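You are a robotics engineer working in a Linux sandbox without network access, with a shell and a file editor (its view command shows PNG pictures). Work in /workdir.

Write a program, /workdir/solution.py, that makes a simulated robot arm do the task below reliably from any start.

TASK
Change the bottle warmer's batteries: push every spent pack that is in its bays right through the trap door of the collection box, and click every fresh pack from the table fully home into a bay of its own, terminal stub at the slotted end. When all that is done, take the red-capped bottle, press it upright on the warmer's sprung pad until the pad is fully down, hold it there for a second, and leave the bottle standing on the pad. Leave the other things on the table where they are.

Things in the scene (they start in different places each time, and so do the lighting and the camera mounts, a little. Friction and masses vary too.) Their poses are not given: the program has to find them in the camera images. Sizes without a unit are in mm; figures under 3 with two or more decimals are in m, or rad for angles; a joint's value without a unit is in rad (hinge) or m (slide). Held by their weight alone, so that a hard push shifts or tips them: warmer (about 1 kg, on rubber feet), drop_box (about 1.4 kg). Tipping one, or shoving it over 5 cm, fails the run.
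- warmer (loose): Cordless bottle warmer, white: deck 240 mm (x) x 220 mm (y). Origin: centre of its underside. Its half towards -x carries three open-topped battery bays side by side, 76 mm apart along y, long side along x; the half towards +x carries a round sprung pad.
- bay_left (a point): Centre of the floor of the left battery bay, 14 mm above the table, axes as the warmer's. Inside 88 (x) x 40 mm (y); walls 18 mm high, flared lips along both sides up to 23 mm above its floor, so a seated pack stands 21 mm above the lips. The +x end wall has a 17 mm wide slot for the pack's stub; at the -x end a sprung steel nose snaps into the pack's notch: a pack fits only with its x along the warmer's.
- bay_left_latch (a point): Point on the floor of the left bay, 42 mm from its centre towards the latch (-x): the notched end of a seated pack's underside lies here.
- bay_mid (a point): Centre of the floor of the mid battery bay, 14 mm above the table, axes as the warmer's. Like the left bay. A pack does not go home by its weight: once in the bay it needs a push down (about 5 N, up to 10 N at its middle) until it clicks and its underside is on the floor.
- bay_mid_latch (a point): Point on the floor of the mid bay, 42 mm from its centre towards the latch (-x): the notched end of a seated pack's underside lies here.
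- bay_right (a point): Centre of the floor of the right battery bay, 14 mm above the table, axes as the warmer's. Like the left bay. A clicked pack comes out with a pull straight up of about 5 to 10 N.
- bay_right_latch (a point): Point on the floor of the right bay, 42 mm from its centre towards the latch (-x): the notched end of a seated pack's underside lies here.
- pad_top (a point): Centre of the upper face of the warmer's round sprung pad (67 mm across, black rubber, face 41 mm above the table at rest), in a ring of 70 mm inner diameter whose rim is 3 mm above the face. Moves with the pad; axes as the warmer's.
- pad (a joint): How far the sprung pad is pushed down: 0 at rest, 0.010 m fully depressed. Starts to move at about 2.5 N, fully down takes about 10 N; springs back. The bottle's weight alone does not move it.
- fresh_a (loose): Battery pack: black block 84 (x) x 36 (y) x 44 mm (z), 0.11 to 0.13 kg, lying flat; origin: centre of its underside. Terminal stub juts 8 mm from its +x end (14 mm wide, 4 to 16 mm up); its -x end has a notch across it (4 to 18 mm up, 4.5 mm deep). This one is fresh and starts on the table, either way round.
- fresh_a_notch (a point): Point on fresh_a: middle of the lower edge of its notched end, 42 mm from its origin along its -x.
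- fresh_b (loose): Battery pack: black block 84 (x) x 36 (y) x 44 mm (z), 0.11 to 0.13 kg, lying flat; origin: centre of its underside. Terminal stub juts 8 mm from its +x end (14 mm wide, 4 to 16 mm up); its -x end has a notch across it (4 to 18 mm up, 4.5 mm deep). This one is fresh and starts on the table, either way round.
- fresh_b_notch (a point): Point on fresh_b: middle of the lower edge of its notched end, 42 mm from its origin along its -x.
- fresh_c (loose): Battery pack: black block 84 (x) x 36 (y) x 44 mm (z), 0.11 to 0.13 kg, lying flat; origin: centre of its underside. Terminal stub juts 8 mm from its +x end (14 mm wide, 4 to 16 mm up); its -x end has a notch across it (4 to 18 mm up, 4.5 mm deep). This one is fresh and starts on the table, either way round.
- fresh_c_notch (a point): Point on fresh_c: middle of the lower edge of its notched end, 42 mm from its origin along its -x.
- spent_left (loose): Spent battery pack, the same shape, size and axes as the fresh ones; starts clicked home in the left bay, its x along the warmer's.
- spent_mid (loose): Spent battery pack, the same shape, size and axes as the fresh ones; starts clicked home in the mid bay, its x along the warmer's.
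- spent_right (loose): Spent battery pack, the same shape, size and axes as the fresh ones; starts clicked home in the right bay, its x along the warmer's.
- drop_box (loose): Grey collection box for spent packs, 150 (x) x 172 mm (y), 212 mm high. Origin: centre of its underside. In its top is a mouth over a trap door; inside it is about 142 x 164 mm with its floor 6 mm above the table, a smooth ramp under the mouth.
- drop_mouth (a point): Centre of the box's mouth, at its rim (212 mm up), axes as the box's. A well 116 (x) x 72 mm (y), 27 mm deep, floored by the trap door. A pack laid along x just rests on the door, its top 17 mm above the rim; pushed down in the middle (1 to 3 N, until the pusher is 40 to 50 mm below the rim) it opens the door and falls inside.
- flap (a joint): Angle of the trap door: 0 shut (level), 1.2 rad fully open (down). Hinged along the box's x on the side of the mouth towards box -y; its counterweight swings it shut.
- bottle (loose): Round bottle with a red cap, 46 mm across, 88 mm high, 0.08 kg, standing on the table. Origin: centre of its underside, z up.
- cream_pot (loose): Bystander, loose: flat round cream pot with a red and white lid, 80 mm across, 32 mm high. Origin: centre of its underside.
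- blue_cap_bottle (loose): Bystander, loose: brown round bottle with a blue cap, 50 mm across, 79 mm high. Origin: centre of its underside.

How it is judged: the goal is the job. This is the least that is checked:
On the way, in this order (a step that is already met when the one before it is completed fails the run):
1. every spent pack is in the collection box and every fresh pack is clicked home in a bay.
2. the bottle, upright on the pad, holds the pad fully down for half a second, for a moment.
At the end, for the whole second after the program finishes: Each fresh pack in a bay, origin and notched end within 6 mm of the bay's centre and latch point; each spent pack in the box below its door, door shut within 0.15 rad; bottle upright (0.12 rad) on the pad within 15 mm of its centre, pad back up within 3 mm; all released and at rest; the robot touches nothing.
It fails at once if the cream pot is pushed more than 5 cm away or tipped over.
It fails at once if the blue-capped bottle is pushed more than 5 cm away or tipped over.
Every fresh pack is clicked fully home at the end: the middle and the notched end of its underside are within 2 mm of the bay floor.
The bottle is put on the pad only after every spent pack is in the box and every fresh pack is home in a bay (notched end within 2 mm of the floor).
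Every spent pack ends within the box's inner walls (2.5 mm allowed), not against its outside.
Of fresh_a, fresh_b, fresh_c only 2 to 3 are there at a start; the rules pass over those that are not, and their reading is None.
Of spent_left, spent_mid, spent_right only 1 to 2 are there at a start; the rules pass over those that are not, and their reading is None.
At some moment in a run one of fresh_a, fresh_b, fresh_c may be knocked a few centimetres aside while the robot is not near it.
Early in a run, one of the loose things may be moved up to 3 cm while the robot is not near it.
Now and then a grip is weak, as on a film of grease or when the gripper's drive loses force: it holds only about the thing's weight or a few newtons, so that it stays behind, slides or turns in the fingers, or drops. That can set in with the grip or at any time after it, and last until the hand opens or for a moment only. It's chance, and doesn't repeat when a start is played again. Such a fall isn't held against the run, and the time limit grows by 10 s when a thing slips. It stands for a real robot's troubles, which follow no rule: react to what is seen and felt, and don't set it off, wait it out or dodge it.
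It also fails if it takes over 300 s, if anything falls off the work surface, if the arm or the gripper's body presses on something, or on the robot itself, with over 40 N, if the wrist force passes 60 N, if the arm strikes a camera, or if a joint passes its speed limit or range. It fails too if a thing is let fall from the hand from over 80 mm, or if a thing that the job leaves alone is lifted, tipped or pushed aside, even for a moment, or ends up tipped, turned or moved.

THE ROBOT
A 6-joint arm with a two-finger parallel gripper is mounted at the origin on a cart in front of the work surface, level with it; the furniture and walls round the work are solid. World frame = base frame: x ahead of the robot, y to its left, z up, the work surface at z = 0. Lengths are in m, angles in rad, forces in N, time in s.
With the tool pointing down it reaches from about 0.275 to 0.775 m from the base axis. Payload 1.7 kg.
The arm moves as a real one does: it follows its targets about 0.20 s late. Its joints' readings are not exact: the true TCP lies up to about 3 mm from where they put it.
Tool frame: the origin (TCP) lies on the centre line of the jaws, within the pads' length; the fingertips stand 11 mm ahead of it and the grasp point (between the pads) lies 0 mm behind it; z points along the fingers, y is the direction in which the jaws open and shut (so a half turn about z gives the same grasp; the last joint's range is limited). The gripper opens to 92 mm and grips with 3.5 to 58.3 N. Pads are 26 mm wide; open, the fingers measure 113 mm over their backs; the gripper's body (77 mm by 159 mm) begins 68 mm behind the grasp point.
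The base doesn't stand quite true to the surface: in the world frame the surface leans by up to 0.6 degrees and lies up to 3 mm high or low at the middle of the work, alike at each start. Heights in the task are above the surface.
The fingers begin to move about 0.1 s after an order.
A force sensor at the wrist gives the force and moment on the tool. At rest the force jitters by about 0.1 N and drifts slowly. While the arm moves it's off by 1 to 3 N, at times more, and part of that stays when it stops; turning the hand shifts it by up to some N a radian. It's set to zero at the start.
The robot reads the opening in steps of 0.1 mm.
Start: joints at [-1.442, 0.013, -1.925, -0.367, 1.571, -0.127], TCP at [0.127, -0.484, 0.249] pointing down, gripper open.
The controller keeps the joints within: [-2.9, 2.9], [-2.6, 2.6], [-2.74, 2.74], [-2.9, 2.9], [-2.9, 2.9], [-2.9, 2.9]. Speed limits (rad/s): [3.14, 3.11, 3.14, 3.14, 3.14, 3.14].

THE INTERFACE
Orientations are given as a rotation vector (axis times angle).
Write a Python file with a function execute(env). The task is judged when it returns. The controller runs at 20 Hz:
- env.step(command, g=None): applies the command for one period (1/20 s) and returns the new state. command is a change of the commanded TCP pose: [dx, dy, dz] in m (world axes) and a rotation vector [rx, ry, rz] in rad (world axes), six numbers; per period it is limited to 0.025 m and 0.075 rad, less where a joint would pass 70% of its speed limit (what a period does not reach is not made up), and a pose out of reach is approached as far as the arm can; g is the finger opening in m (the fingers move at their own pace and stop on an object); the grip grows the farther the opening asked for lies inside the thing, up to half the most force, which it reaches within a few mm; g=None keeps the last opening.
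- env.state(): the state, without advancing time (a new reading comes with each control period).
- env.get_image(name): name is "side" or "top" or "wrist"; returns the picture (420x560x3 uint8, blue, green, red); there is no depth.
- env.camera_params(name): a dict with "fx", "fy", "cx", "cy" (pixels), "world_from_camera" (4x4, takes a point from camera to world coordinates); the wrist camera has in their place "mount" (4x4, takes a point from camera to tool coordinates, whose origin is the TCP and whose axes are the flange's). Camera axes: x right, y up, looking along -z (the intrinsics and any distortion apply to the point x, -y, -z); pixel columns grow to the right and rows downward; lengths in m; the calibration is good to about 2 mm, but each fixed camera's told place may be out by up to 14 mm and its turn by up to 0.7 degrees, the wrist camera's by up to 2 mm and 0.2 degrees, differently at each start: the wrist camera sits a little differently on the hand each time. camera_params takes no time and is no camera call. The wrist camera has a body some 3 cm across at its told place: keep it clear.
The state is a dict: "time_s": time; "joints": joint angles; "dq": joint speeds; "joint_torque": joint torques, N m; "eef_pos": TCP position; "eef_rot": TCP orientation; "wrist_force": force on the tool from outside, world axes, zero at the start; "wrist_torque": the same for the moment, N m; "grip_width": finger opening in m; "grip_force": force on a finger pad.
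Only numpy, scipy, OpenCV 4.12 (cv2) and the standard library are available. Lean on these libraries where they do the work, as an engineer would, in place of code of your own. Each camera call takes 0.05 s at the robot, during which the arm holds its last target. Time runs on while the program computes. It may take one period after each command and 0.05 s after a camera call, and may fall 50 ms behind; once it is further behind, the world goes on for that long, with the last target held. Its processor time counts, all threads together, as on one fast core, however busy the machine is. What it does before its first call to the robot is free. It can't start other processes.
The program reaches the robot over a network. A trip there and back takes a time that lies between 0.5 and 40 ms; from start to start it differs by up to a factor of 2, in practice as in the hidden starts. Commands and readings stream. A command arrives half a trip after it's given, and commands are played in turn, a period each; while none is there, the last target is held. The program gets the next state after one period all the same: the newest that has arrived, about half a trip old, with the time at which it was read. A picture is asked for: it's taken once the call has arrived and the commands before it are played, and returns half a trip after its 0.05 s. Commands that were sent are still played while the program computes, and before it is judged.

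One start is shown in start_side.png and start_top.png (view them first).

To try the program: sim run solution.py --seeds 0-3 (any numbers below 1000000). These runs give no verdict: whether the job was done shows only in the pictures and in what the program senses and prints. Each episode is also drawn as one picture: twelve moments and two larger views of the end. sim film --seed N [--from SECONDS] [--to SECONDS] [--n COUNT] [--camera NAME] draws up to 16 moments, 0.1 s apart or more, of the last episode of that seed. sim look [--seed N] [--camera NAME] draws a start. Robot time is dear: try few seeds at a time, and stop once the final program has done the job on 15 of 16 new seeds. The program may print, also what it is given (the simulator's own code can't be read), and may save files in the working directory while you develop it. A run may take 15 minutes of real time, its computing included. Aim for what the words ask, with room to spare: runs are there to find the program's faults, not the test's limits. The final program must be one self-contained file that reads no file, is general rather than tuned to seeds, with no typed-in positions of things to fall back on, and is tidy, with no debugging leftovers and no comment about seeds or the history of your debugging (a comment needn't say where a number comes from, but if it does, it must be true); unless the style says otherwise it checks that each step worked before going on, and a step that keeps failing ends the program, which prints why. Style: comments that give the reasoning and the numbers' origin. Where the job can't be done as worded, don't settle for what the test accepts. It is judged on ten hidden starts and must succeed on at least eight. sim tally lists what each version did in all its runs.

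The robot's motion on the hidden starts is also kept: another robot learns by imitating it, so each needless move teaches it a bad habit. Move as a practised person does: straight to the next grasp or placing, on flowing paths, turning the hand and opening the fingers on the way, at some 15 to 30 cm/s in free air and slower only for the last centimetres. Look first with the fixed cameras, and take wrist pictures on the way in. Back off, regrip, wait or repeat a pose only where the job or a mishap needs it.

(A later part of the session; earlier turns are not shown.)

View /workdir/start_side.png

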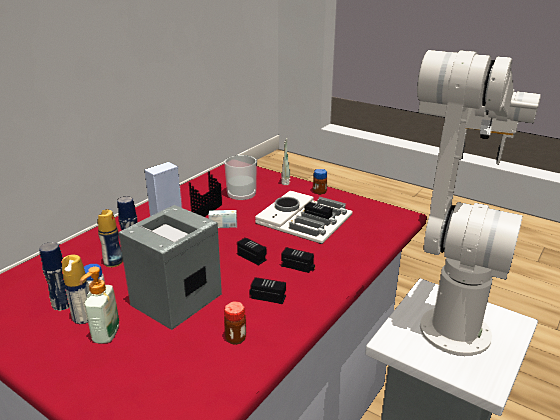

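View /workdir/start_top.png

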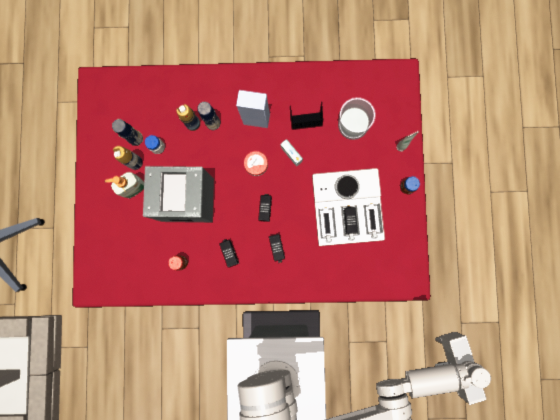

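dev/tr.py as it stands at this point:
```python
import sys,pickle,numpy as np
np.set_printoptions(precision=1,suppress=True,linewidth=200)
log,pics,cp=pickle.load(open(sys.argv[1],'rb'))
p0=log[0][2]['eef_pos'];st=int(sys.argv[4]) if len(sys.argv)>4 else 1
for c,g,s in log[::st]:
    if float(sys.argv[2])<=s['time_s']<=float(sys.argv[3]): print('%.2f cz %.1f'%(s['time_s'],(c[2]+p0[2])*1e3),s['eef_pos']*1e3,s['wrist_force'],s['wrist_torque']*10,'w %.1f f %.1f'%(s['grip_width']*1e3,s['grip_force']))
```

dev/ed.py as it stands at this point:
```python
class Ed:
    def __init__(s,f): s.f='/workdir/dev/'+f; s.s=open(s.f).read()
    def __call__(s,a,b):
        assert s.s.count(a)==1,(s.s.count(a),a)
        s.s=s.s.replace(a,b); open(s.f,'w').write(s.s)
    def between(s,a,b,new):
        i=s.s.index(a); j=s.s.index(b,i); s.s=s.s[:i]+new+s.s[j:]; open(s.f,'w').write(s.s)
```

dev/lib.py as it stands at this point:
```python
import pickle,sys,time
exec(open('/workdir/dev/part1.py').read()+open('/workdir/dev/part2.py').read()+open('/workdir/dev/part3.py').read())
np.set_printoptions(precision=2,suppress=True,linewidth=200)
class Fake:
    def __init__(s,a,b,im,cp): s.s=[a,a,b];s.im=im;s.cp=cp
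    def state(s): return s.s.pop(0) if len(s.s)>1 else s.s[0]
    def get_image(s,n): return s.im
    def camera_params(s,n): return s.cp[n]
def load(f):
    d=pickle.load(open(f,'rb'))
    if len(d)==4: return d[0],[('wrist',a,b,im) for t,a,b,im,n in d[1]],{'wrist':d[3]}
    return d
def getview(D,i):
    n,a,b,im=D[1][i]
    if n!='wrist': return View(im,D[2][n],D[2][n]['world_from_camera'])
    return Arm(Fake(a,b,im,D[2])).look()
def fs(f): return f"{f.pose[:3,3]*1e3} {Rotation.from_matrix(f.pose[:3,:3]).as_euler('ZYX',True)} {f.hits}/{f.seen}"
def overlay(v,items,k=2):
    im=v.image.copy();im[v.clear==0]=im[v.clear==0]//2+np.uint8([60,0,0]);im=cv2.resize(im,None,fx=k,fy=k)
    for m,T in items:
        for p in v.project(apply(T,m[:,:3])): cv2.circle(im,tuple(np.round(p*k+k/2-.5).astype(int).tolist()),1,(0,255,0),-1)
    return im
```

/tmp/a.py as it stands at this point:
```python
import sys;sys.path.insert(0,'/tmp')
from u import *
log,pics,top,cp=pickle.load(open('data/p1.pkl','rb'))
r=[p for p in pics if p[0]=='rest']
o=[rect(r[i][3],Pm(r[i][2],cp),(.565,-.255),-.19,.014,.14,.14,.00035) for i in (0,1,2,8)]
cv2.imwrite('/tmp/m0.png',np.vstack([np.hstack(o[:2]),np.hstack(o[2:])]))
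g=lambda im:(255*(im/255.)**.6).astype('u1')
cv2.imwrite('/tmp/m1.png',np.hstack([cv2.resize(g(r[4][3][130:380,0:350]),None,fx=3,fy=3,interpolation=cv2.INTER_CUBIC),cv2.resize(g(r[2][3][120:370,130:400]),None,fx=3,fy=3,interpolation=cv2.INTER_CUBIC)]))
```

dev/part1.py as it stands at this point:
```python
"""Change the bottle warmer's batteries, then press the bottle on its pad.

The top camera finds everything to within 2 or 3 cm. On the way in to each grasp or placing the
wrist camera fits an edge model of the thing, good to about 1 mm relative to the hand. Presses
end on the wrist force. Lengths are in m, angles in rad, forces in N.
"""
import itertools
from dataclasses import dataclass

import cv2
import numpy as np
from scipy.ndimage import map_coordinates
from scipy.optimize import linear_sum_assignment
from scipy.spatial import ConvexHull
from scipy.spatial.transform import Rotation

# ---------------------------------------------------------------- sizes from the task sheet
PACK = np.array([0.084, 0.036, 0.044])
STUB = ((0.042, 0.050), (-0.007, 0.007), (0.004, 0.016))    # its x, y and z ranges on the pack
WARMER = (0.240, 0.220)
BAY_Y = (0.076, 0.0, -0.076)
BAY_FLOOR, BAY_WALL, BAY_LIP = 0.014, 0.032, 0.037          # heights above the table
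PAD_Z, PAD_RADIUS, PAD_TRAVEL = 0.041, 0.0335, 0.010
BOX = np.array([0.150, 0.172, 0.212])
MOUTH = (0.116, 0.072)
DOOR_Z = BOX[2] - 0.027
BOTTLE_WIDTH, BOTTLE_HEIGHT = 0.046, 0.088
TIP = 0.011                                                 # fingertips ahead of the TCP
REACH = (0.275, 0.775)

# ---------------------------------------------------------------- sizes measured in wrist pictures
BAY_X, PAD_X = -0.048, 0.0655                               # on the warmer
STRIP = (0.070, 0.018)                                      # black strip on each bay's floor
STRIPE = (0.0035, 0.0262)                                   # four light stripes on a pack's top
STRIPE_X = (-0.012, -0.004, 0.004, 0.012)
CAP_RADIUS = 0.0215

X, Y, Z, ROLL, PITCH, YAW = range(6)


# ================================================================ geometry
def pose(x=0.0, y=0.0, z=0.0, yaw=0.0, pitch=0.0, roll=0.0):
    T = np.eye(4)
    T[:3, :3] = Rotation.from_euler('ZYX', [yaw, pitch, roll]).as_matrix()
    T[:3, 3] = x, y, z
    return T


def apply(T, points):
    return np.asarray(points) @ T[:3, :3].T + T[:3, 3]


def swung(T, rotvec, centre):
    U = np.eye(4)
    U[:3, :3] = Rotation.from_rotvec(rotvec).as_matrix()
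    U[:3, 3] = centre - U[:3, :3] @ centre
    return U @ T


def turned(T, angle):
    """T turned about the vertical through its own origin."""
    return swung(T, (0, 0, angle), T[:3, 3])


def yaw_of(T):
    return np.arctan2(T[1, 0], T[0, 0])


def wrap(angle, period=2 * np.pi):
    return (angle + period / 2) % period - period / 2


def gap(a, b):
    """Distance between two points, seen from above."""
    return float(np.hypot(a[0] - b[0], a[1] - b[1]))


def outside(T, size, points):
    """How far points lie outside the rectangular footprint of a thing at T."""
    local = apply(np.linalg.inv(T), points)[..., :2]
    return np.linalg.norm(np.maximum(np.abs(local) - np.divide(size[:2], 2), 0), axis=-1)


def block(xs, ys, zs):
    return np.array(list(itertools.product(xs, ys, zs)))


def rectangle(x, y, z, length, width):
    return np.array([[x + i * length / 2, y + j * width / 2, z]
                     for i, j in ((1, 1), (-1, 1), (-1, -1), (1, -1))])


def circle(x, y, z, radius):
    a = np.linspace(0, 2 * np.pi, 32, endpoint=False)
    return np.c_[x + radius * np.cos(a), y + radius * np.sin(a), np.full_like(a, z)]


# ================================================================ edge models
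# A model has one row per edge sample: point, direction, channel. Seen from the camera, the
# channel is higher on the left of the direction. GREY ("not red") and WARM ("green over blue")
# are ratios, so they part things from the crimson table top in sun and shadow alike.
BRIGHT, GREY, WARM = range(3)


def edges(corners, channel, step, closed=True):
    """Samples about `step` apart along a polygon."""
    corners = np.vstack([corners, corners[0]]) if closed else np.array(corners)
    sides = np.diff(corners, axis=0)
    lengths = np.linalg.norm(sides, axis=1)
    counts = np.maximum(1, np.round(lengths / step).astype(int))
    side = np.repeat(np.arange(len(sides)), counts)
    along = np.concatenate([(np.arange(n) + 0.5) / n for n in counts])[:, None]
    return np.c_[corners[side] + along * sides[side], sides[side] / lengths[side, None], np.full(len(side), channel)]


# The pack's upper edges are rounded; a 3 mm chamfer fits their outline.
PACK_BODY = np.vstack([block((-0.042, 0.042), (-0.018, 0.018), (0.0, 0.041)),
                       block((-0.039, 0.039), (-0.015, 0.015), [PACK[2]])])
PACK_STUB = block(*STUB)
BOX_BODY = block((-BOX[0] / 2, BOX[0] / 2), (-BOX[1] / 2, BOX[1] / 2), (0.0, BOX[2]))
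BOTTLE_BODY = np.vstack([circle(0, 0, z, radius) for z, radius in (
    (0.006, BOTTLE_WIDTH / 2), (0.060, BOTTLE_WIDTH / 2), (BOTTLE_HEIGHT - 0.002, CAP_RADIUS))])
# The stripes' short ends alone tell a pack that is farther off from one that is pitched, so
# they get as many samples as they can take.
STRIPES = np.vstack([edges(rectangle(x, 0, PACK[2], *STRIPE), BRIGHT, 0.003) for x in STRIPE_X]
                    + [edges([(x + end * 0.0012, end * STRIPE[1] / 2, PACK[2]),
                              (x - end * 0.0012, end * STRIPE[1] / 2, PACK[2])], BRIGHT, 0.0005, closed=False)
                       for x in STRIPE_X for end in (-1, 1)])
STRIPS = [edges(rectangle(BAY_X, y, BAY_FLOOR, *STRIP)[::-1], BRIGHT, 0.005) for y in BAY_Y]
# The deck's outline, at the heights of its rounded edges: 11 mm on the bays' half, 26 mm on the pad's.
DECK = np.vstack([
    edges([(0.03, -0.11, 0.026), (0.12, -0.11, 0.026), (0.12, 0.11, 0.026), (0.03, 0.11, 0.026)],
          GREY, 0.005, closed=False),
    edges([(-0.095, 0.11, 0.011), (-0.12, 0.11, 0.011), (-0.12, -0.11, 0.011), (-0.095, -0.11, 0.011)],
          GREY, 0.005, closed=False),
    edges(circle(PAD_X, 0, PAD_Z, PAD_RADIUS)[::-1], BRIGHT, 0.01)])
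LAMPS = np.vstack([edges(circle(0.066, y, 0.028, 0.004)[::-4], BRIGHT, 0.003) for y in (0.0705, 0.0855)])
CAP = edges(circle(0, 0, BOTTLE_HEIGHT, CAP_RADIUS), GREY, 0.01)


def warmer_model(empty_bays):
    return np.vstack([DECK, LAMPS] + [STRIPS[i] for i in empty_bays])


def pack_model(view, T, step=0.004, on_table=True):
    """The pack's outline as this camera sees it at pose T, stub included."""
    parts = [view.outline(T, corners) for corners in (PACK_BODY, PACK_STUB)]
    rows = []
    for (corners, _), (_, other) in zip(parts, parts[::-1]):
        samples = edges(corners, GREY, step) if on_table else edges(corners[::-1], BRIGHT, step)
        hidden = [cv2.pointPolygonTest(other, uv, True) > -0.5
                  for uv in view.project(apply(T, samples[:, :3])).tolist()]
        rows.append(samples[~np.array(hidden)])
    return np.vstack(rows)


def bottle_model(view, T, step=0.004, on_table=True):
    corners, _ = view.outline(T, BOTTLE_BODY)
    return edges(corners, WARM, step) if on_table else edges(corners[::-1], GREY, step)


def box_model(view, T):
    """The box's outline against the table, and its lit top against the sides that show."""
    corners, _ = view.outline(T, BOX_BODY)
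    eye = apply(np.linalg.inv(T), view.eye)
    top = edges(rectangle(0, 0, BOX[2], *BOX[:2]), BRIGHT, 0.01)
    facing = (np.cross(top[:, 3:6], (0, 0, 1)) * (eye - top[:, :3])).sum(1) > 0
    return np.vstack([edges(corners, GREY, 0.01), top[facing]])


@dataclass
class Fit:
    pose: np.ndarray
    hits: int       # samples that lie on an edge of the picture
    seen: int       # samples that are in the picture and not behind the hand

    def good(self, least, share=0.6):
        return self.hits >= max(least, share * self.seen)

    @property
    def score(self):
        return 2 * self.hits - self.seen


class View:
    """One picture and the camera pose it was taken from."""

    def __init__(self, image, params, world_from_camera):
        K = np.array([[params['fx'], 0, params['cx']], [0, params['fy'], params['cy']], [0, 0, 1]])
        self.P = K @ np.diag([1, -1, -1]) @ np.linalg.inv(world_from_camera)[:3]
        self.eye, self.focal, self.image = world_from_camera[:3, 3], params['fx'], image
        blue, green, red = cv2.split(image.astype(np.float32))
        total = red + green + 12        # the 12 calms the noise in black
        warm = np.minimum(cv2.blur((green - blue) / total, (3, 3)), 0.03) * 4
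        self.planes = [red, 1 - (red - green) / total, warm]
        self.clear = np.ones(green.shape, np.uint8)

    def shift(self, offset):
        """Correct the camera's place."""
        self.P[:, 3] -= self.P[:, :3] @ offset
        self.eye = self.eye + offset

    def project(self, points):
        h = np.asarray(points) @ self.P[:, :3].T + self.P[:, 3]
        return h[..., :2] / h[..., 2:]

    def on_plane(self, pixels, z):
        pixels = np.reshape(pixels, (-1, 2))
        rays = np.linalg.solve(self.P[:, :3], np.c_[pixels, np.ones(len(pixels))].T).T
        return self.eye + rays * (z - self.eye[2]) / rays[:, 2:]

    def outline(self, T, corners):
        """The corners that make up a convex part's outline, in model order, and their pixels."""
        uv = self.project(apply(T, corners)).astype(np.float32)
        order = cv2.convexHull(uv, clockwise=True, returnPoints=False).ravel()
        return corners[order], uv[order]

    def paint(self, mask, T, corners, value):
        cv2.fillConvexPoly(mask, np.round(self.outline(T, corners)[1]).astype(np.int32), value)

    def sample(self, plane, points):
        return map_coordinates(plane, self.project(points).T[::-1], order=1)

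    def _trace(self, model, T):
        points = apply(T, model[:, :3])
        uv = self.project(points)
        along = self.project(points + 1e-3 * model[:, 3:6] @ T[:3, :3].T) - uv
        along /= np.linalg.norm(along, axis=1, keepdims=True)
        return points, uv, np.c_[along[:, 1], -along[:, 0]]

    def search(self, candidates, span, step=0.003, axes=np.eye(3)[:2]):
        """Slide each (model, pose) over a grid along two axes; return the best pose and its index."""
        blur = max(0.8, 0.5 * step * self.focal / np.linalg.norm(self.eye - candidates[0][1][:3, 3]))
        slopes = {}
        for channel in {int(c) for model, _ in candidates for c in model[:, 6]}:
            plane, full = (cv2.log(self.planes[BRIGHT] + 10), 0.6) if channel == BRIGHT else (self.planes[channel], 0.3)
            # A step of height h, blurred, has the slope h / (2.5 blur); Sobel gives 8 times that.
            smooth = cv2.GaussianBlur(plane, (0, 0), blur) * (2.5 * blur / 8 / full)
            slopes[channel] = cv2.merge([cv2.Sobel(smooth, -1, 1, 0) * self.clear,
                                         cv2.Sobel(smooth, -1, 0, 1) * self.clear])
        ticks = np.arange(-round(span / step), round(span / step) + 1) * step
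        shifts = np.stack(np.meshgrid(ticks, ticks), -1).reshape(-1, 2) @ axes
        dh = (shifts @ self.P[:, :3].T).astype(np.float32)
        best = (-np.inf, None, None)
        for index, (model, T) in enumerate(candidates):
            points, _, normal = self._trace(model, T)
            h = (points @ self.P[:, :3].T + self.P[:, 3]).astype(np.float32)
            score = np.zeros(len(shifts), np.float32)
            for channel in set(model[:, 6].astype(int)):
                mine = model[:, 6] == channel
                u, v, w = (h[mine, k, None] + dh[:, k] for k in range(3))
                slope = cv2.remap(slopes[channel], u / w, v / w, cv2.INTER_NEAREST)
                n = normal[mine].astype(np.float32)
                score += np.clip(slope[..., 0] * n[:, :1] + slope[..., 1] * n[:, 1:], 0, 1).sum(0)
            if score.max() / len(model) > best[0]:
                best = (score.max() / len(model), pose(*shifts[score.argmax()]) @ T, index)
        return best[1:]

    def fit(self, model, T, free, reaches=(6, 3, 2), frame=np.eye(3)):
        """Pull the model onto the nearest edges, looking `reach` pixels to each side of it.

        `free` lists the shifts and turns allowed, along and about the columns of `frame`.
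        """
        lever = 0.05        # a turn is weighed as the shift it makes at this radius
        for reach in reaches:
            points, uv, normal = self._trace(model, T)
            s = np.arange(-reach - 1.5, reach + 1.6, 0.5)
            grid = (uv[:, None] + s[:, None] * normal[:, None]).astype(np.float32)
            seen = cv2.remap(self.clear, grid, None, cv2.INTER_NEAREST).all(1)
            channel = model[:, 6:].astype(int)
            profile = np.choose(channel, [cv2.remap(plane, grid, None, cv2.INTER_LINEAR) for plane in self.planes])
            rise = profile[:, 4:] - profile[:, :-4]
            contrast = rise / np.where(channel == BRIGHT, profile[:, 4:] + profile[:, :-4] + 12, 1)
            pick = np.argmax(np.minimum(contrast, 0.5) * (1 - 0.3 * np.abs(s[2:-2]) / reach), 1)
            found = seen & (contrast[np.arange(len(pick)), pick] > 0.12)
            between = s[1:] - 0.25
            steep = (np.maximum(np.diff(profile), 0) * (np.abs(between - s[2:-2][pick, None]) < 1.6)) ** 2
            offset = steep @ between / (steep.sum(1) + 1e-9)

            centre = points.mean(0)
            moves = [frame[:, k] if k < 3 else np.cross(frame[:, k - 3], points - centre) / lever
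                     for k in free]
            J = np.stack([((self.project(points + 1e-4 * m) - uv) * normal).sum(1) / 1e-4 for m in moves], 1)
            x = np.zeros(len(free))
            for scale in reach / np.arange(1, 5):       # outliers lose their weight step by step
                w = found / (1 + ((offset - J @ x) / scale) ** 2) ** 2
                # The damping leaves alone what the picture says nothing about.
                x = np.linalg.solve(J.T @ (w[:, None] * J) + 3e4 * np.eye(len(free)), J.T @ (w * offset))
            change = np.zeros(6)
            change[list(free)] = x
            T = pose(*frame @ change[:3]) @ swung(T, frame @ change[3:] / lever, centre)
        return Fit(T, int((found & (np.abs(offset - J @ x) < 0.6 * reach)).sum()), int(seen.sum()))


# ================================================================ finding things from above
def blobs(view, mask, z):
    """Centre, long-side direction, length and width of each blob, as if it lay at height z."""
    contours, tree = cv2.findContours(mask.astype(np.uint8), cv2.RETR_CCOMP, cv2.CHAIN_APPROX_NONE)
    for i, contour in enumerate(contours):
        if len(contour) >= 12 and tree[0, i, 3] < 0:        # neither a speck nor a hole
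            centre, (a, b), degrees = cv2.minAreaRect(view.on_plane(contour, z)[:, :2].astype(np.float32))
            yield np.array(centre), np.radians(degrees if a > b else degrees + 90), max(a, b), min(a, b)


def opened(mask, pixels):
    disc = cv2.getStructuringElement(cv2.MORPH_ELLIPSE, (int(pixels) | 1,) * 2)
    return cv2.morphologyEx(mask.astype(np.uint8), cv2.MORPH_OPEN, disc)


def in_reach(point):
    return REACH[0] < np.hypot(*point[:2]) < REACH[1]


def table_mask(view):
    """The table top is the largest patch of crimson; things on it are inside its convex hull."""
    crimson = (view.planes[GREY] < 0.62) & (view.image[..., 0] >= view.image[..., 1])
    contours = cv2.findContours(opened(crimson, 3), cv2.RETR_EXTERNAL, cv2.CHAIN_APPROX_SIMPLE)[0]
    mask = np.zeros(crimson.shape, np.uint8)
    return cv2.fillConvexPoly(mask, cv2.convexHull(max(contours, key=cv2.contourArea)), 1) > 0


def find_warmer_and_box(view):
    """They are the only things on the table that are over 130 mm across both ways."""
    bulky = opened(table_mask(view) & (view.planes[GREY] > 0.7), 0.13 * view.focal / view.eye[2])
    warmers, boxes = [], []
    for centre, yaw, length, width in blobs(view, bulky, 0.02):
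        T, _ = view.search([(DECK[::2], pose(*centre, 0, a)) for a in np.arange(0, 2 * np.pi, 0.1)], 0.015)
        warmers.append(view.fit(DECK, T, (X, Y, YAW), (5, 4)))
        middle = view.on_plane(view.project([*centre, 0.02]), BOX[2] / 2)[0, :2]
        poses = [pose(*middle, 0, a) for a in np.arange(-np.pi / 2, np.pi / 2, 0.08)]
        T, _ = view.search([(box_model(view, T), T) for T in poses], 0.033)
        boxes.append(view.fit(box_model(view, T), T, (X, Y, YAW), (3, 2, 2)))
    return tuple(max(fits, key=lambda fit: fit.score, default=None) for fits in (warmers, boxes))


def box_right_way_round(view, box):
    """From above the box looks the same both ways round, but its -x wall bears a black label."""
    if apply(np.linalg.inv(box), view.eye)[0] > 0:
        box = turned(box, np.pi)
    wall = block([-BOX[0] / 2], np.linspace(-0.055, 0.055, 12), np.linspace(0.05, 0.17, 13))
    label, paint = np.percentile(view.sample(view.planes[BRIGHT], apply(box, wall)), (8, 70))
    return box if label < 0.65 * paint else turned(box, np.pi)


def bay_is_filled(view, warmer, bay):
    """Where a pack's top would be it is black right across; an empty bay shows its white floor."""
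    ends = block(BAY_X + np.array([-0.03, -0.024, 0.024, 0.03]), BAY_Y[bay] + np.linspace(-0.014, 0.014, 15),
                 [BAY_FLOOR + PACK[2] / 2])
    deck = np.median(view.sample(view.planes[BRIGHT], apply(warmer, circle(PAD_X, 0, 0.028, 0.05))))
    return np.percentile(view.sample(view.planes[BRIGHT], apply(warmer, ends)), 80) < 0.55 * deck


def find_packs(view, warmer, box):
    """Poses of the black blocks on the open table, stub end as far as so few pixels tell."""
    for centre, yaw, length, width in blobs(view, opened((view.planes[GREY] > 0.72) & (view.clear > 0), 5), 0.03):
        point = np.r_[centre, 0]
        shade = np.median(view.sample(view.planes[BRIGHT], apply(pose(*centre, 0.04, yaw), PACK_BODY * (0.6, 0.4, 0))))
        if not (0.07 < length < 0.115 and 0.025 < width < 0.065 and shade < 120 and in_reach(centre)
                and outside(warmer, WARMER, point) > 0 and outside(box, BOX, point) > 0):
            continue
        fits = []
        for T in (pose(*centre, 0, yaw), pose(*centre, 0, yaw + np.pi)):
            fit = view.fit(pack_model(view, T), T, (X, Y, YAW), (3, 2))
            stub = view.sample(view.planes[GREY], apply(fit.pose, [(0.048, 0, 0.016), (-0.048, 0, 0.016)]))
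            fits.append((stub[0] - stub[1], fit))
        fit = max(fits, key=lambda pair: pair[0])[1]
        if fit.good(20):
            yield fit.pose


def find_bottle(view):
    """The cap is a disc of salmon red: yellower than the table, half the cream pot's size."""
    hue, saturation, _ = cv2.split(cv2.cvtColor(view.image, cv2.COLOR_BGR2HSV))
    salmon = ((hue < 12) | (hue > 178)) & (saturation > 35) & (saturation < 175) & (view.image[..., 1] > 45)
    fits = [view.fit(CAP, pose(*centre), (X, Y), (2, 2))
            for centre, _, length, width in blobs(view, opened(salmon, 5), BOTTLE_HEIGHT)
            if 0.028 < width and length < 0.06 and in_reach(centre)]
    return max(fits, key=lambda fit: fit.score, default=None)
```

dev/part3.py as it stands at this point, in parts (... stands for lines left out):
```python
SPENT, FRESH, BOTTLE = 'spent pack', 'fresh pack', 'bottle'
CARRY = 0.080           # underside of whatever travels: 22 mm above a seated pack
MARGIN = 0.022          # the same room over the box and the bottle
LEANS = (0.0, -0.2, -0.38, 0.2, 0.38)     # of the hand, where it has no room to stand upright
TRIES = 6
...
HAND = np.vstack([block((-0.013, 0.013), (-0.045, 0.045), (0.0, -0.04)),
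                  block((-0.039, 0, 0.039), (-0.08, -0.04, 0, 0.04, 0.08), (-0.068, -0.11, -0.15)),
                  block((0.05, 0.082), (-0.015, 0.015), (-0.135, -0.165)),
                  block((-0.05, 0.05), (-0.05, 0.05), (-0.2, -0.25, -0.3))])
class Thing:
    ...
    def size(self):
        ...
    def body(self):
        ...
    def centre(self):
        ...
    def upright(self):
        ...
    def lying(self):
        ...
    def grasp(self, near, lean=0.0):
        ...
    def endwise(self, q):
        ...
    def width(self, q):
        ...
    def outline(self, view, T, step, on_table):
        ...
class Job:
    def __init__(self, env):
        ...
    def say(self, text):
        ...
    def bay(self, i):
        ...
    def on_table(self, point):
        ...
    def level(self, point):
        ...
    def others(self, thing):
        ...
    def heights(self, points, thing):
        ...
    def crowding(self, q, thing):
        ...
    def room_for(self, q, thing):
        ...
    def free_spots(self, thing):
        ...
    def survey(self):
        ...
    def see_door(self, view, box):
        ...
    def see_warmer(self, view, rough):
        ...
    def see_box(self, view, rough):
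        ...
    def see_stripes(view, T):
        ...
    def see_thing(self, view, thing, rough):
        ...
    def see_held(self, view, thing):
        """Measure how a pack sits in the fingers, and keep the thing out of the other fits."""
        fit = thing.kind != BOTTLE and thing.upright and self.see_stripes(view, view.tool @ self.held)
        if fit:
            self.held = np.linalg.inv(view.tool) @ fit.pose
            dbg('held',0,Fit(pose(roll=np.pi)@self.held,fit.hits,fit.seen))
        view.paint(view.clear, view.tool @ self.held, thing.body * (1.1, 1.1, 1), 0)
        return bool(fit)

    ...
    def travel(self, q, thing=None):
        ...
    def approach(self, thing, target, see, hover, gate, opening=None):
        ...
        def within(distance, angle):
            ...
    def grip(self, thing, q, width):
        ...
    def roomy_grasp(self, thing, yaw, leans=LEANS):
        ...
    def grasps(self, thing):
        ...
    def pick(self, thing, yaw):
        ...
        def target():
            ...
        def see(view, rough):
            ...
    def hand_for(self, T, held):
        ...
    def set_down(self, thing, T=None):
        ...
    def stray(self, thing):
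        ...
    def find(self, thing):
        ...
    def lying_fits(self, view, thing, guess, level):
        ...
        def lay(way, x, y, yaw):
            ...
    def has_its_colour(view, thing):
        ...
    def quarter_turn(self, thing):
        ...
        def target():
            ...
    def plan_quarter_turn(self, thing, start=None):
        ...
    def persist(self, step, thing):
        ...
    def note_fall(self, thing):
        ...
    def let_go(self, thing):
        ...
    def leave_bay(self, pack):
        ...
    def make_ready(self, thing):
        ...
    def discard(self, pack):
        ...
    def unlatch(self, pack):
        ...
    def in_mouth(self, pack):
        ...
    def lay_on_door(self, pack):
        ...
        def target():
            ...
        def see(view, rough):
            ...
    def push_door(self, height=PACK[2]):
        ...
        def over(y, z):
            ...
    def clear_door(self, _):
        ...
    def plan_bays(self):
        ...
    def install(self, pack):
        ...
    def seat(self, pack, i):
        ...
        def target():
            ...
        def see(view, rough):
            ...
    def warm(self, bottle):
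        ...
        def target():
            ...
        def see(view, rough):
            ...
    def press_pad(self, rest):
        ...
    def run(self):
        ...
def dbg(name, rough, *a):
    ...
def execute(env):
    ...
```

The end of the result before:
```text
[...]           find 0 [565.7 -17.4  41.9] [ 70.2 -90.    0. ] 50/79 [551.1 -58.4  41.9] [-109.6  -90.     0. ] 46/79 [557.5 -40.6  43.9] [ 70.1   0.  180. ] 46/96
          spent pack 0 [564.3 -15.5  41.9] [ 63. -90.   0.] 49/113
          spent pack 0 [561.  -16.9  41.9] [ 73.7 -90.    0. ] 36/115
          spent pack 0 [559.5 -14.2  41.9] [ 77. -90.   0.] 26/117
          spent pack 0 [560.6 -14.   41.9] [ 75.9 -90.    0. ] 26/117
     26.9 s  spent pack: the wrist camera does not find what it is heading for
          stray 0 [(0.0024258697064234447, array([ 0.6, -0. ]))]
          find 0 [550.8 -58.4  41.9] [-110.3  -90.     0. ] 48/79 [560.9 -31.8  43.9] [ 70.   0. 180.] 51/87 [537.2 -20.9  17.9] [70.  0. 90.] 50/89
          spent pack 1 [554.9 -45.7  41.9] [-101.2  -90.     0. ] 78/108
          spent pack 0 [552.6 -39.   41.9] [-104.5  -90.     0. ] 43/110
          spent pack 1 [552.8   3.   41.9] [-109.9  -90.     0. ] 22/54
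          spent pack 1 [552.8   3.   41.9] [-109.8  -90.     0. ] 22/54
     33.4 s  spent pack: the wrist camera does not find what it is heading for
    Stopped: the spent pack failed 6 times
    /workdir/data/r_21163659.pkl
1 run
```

```bash
cd /workdir; sed -n '/33.1 s/,/45.9 s/p' log3.txt | cut -c1-200; cd dev;python3 tr.py ../data/r_21223050.pkl 44.4 45.7 2; python3 - <<'E'
import pickle,cv2,numpy as np
log,pics,cp=pickle.load(open('../data/r_21163659.pkl','rb'))
z=lambda im:cv2.resize(im[140:290,200:400],(560,420),interpolation=cv2.INTER_CUBIC)
a=np.hstack([z(pics[6][3]),pics[7][3],pics[9][3]]);print([(p[0],round(p[2]['time_s'],1)) for p in pics[:12]])
log,pics,cp=pickle.load(open('../data/r_21223050.pkl','rb'))
i=[k for k,p in enumerate(pics) if 33<p[2]['time_s']<46];print([(k,pics[k][0],round(pics[k][2]['time_s'],1)) for k in i])
b=np.hstack([z(pics[i[1]][3]),pics[i[-2]][3],pics[i[-1]][3]])
cv2.imwrite('/tmp/m0.png',np.vstack([a,b]))
E
```

View /tmp/m0.png

```text
     33.1 s  fresh pack: it slipped out of the fingers
          stray 0 [(0.0007399091197894322, array([ 0.6, -0. ]))]
          stray 0 [(0.0008027491550212235, array([ 0.5, -0.1])), (0.0007399091197894322, array([ 0.6, -0. ]))]
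          find 0 [534.6 -52.5   1.3] [13.  0.  0.] 242/247 [534.6 -52.5   1.3] [-167.1    0.     0. ] 223/251 [535.3 -52.6  45.3] [ 12.9   0.  180. ] 98/130
          pack 1 [534.  -52.4   1.1] [12.7  0.   0. ] 87/88 [533.9 -52.3  -1.4] [12.7  0.   0. ] 120/120 [533.9 -52.3  -1.4] [12.7  0.   0. ] 257/261 [533.9 -52.3  -1.4] [-167.3    0.     0. ] 214/257
          pack 0 [532.1 -52.7   1.1] [12.7  0.   0. ] 105/119 [533.5 -52.4   0.2] [12.7  0.   0. ] 120/120 [533.3 -52.4   0.1] [12.7  0.   0. ] 299/358 [533.4 -52.4   0.1] [-167.3    0.     0. ] 249/3
          change 0 [-0.4 -0.1  1.5  1.   0. ]
          pitch 0 0.6187705834011373 100 100
          held 0 [  0.8   1.9 -40.5] [-0.1  0.   0.1] 96/96
          width 0 0.035805000000000003 29.133085906505585
          pitch 0 0.8286403093125876 100 100
          held 0 [  0.8   1.9 -40.4] [-0.2  0.   0.1] 96/96
          warmer 1 [ 552.3 -201.8    2.3] [10.4  0.   0. ] 84/115
          pitch 0 2.2931789665774835 95 96
          held 0 [ -2.1   1.7 -43.1] [-0.2  2.3  0.1] 95/96
          warmer 0 [ 552.2 -202.7    2.8] [10.5  0.   0. ] 105/142
          change 0 [ -0.3  -1.    2.6   1.7 -40. ]
          press 1 [-5.7  2.2 13.6] 9.895741185863422
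          pitch 0 -13.065606854208209 120 120
          seat 1 [-32.4  -1.3  -0.5  49.4  -1.4  18.7]
     45.9 s  fresh pack: it has not clicked home
44.49 cz 83.6 [ 504.7 -213.    93. ] [-0.   1.7 -0.7] [0.1 0.1 0.3] w 35.8 f 29.1
44.59 cz 80.3 [ 504.9 -213.2   88.5] [ 0.1  1.1 -0.3] [0.2 0.2 0.2] w 35.8 f 29.1
44.69 cz 78.1 [ 505.3 -213.2   84.5] [-0.5  1.3 -1.8] [0.1 0.2 0.2] w 35.8 f 29.1
44.79 cz 76.3 [ 505.5 -213.2   81.3] [ 0.6  0.9 -0.9] [0.1 0.2 0.3] w 35.8 f 29.1
44.89 cz 74.5 [ 505.7 -213.2   79. ] [ 0.5  1.  -0.8] [0.1 0.2 0.2] w 35.8 f 29.1
44.99 cz 72.7 [ 505.8 -213.2   77.2] [-0.1  0.8 -1.1] [0.1 0.1 0.2] w 35.8 f 29.1
45.09 cz 70.9 [ 505.8 -213.2   75.3] [-0.2  1.4 -0.8] [0.2 0.2 0.2] w 35.8 f 29.1
45.19 cz 69.1 [ 505.8 -213.2   73.5] [ 0.1  1.9 -0.7] [0.1 0.1 0.2] w 35.8 f 29.1
45.29 cz 67.3 [ 506.4 -213.5   72.5] [-2.1  2.5  7.8] [2.3 2.1 0.7] w 35.8 f 29.1
45.39 cz 65.5 [ 507.1 -214.    72. ] [-4.   1.1 11.9] [0.6 3.5 0.5] w 35.8 f 29.2
45.49 cz 63.7 [ 507.2 -214.2   70.7] [-5.3  2.  13.5] [ 2.5  5.6 -0. ] w 35.8 f 29.2
45.59 cz 69.9 [ 507.3 -214.3   69. ] [-5.5  1.3 13.9] [ 1.2  6.8 -0.3] w 35.8 f 29.2
45.69 cz 69.9 [ 507.1 -214.4   68.5] [-6.2  2.9 14.3] [4.1 6.7 0.1] w 35.8 f 29.2
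[('top', 0.1), ('side', 0.3), ('wrist', 2.3), ('wrist', 2.7), ('wrist', 4.1), ('top', 4.2), ('top', 6.8), ('wrist', 7.8), ('wrist', 9.7), ('wrist', 10.6), ('wrist', 11.2), ('wrist', 11.8)]
[(19, 'top', 33.7), (20, 'top', 36.2), (21, 'wrist', 38.9), (22, 'wrist', 39.5), (23, 'wrist', 39.9), (24, 'wrist', 42.2), (25, 'wrist', 43.6), (26, 'wrist', 43.9), (27, 'wrist', 45.9)]
```

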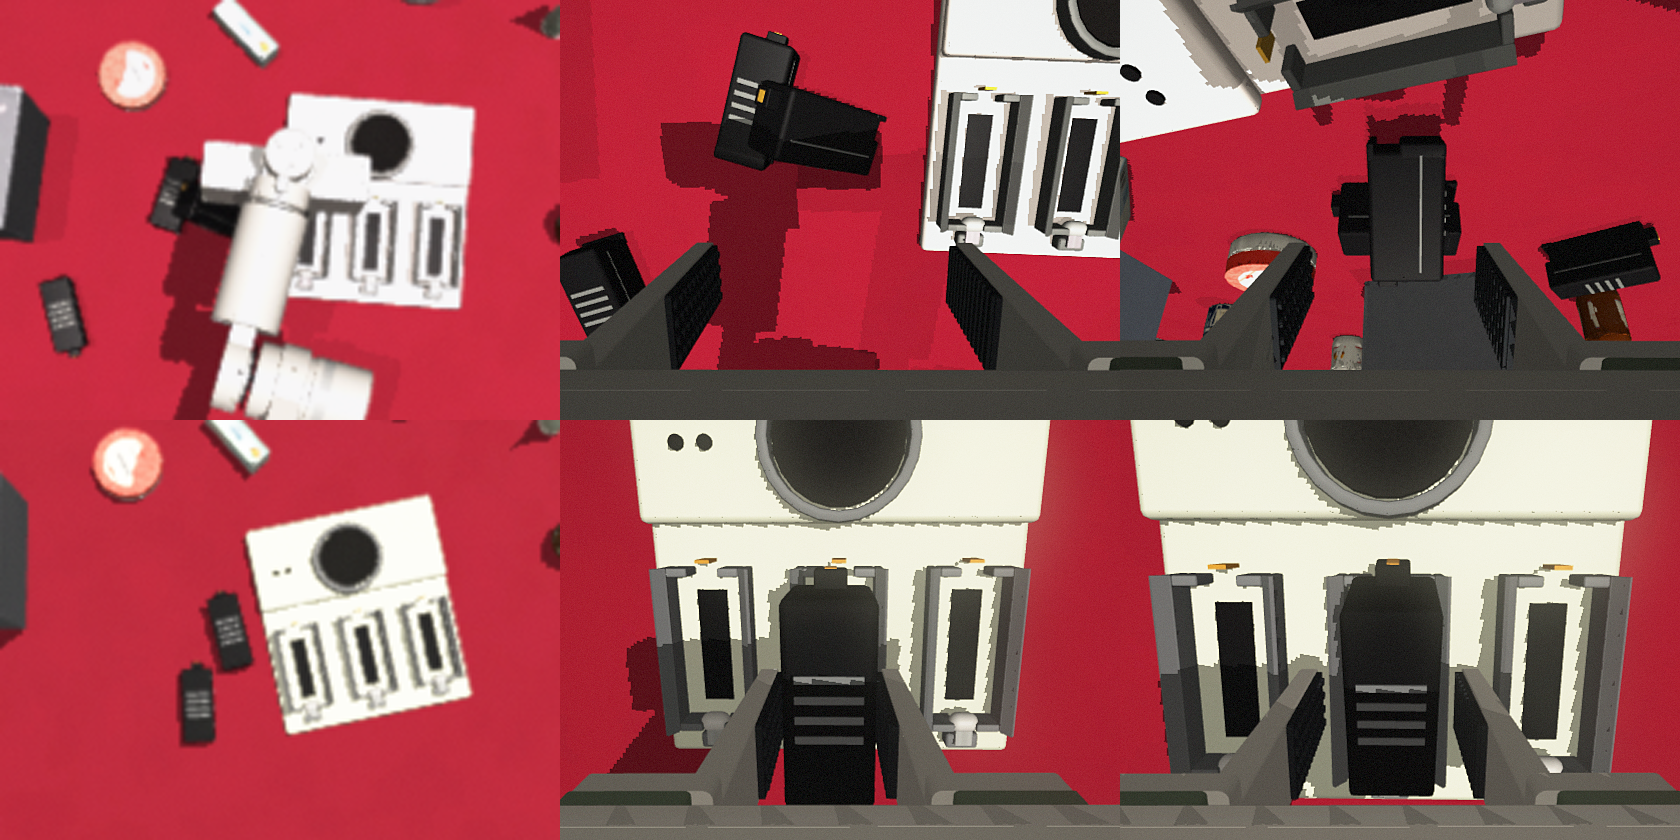

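```bash
cd /workdir/dev; python3 - <<'E'
from ed import Ed
r=Ed('part1.py')
r("    seen: int       # samples that are in the picture and not behind the hand\n","    seen: int       # samples that are in the picture and not behind the hand\n    misfit: float   # mean of the squared distances to those edges, each capped at 1 pixel\n")
r("""        return Fit(T, int((found & (np.abs(offset - J @ x) < 0.6 * reach)).sum()), int(seen.sum()))""","""        miss = np.where(found, np.abs(offset - J @ x), np.inf)[seen]
        return Fit(T, int(np.sum(miss < 0.6 * reach)), len(miss), np.sum(np.minimum(miss, 1) ** 2) / max(len(miss), 1))""")
r=Ed('part3.py')
r("Fit(pose(roll=np.pi)@self.held,fit.hits,fit.seen)","Fit(pose(roll=np.pi)@self.held,fit.hits,fit.seen,0)")
E
cat > c9.py <<'E'
from lib import *
import glob
for f in sorted(glob.glob('../data/r_*.pkl')):
  D=load(f);prior=None
  for i,p in enumerate(D[1]):
    if p[0]!='wrist':continue
    if not(.035<p[2]['grip_width']<.037): prior=None;continue
    v=getview(D,i);R=v.tool[:3,:3]
    if prior is None:
        T=v.tool@pose(roll=np.pi)@pose(z=-.040);T,k=v.search([(STRIPES,T)],.012,.0015,R[:,[0,2]].T)
    else: T=v.tool@prior
    a=v.fit(STRIPES,T,(X,Y,Z,YAW),(6,4,3,2,2),R)
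    b=v.fit(STRIPES,a.pose,(X,Y,Z,PITCH,YAW),(2,2,2,2),R)
    if prior is None: prior=np.linalg.inv(v.tool)@a.pose
    pa=(pose(roll=np.pi)@np.linalg.inv(v.tool)@a.pose)[:3,3]-(pose(roll=np.pi)@prior)[:3,3];B=pose(roll=np.pi)@np.linalg.inv(v.tool)@b.pose;pitch=np.degrees(B[0,2])
    if abs(pitch)>1.0 or a.hits<.9*a.seen or abs(pa[0])>.0006: print(f[10:18],i,'%.1f'%p[2]['time_s'],pa*1e3,'%d/%d %.2f'%(a.hits,a.seen,a.misfit),'| pitch %.1f %d %.2f ratio %.2f'%(pitch,b.hits,b.misfit,b.misfit/a.misfit))
    else: print('.',end='')
E
python3 c9.py | sed 's/^\.*//'; python3 c9.py | tr -cd '.\n' | wc -c
```

```text
19431108 12 21.2 [ -6.22   1.99 -17.09] 73/108 0.40 | pitch 2.6 75 0.41 ratio 1.02
20261954 13 20.5 [ -5.38  -1.15 -15.53] 48/120 0.65 | pitch 3.7 49 0.62 ratio 0.96
20295472 13 21.9 [-2.54 -0.1  -0.13] 120/120 0.05 | pitch -1.4 116 0.03 ratio 0.57
20339330 20 31.2 [-0.22 -0.05 -0.44] 108/108 0.12 | pitch -1.4 108 0.13 ratio 1.08
20339330 33 47.6 [ 0. -0.  0.] 119/119 0.12 | pitch -1.1 115 0.13 ratio 1.06
20339330 36 49.8 [ 0.04 -0.    0.13] 118/118 0.11 | pitch -1.1 115 0.11 ratio 1.06
20777712 6 7.5 [-0.04  0.02 -0.11] 120/120 0.12 | pitch -1.3 120 0.13 ratio 1.06
20777712 7 8.0 [-0.02  0.   -0.05] 120/120 0.13 | pitch -1.1 120 0.13 ratio 1.03
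20790974 7 8.7 [-0.09 -0.01 -0.24] 115/115 0.10 | pitch -1.2 114 0.11 ratio 1.03
20815555 6 8.6 [0.07 0.03 0.15] 120/120 0.14 | pitch -1.8 120 0.16 ratio 1.17
20815555 7 9.1 [-0.   -0.01 -0.02] 120/120 0.13 | pitch -1.7 120 0.15 ratio 1.17
20815555 19 28.7 [-0.27  0.02  0.11] 120/120 0.20 | pitch -3.2 120 0.11 ratio 0.56
20815555 20 29.2 [-0.33 -0.   -0.  ] 120/120 0.19 | pitch -3.2 120 0.11 ratio 0.58
20830000 19 29.6 [-0.37  0.   -0.22] 120/120 0.10 | pitch -2.2 120 0.06 ratio 0.55
20830000 20 30.3 [-0.48 -0.02 -0.42] 120/120 0.10 | pitch -2.2 120 0.05 ratio 0.51
21223050 24 42.2 [0. 0. 0.] 96/96 0.08 | pitch 1.5 96 0.08 ratio 0.95
21223050 25 43.6 [ 0.03 -0.01  0.07] 96/96 0.11 | pitch 1.7 96 0.10 ratio 0.96
21223050 26 43.9 [0.01 0.   0.04] 95/96 0.09 | pitch 1.7 95 0.09 ratio 0.95
323
```

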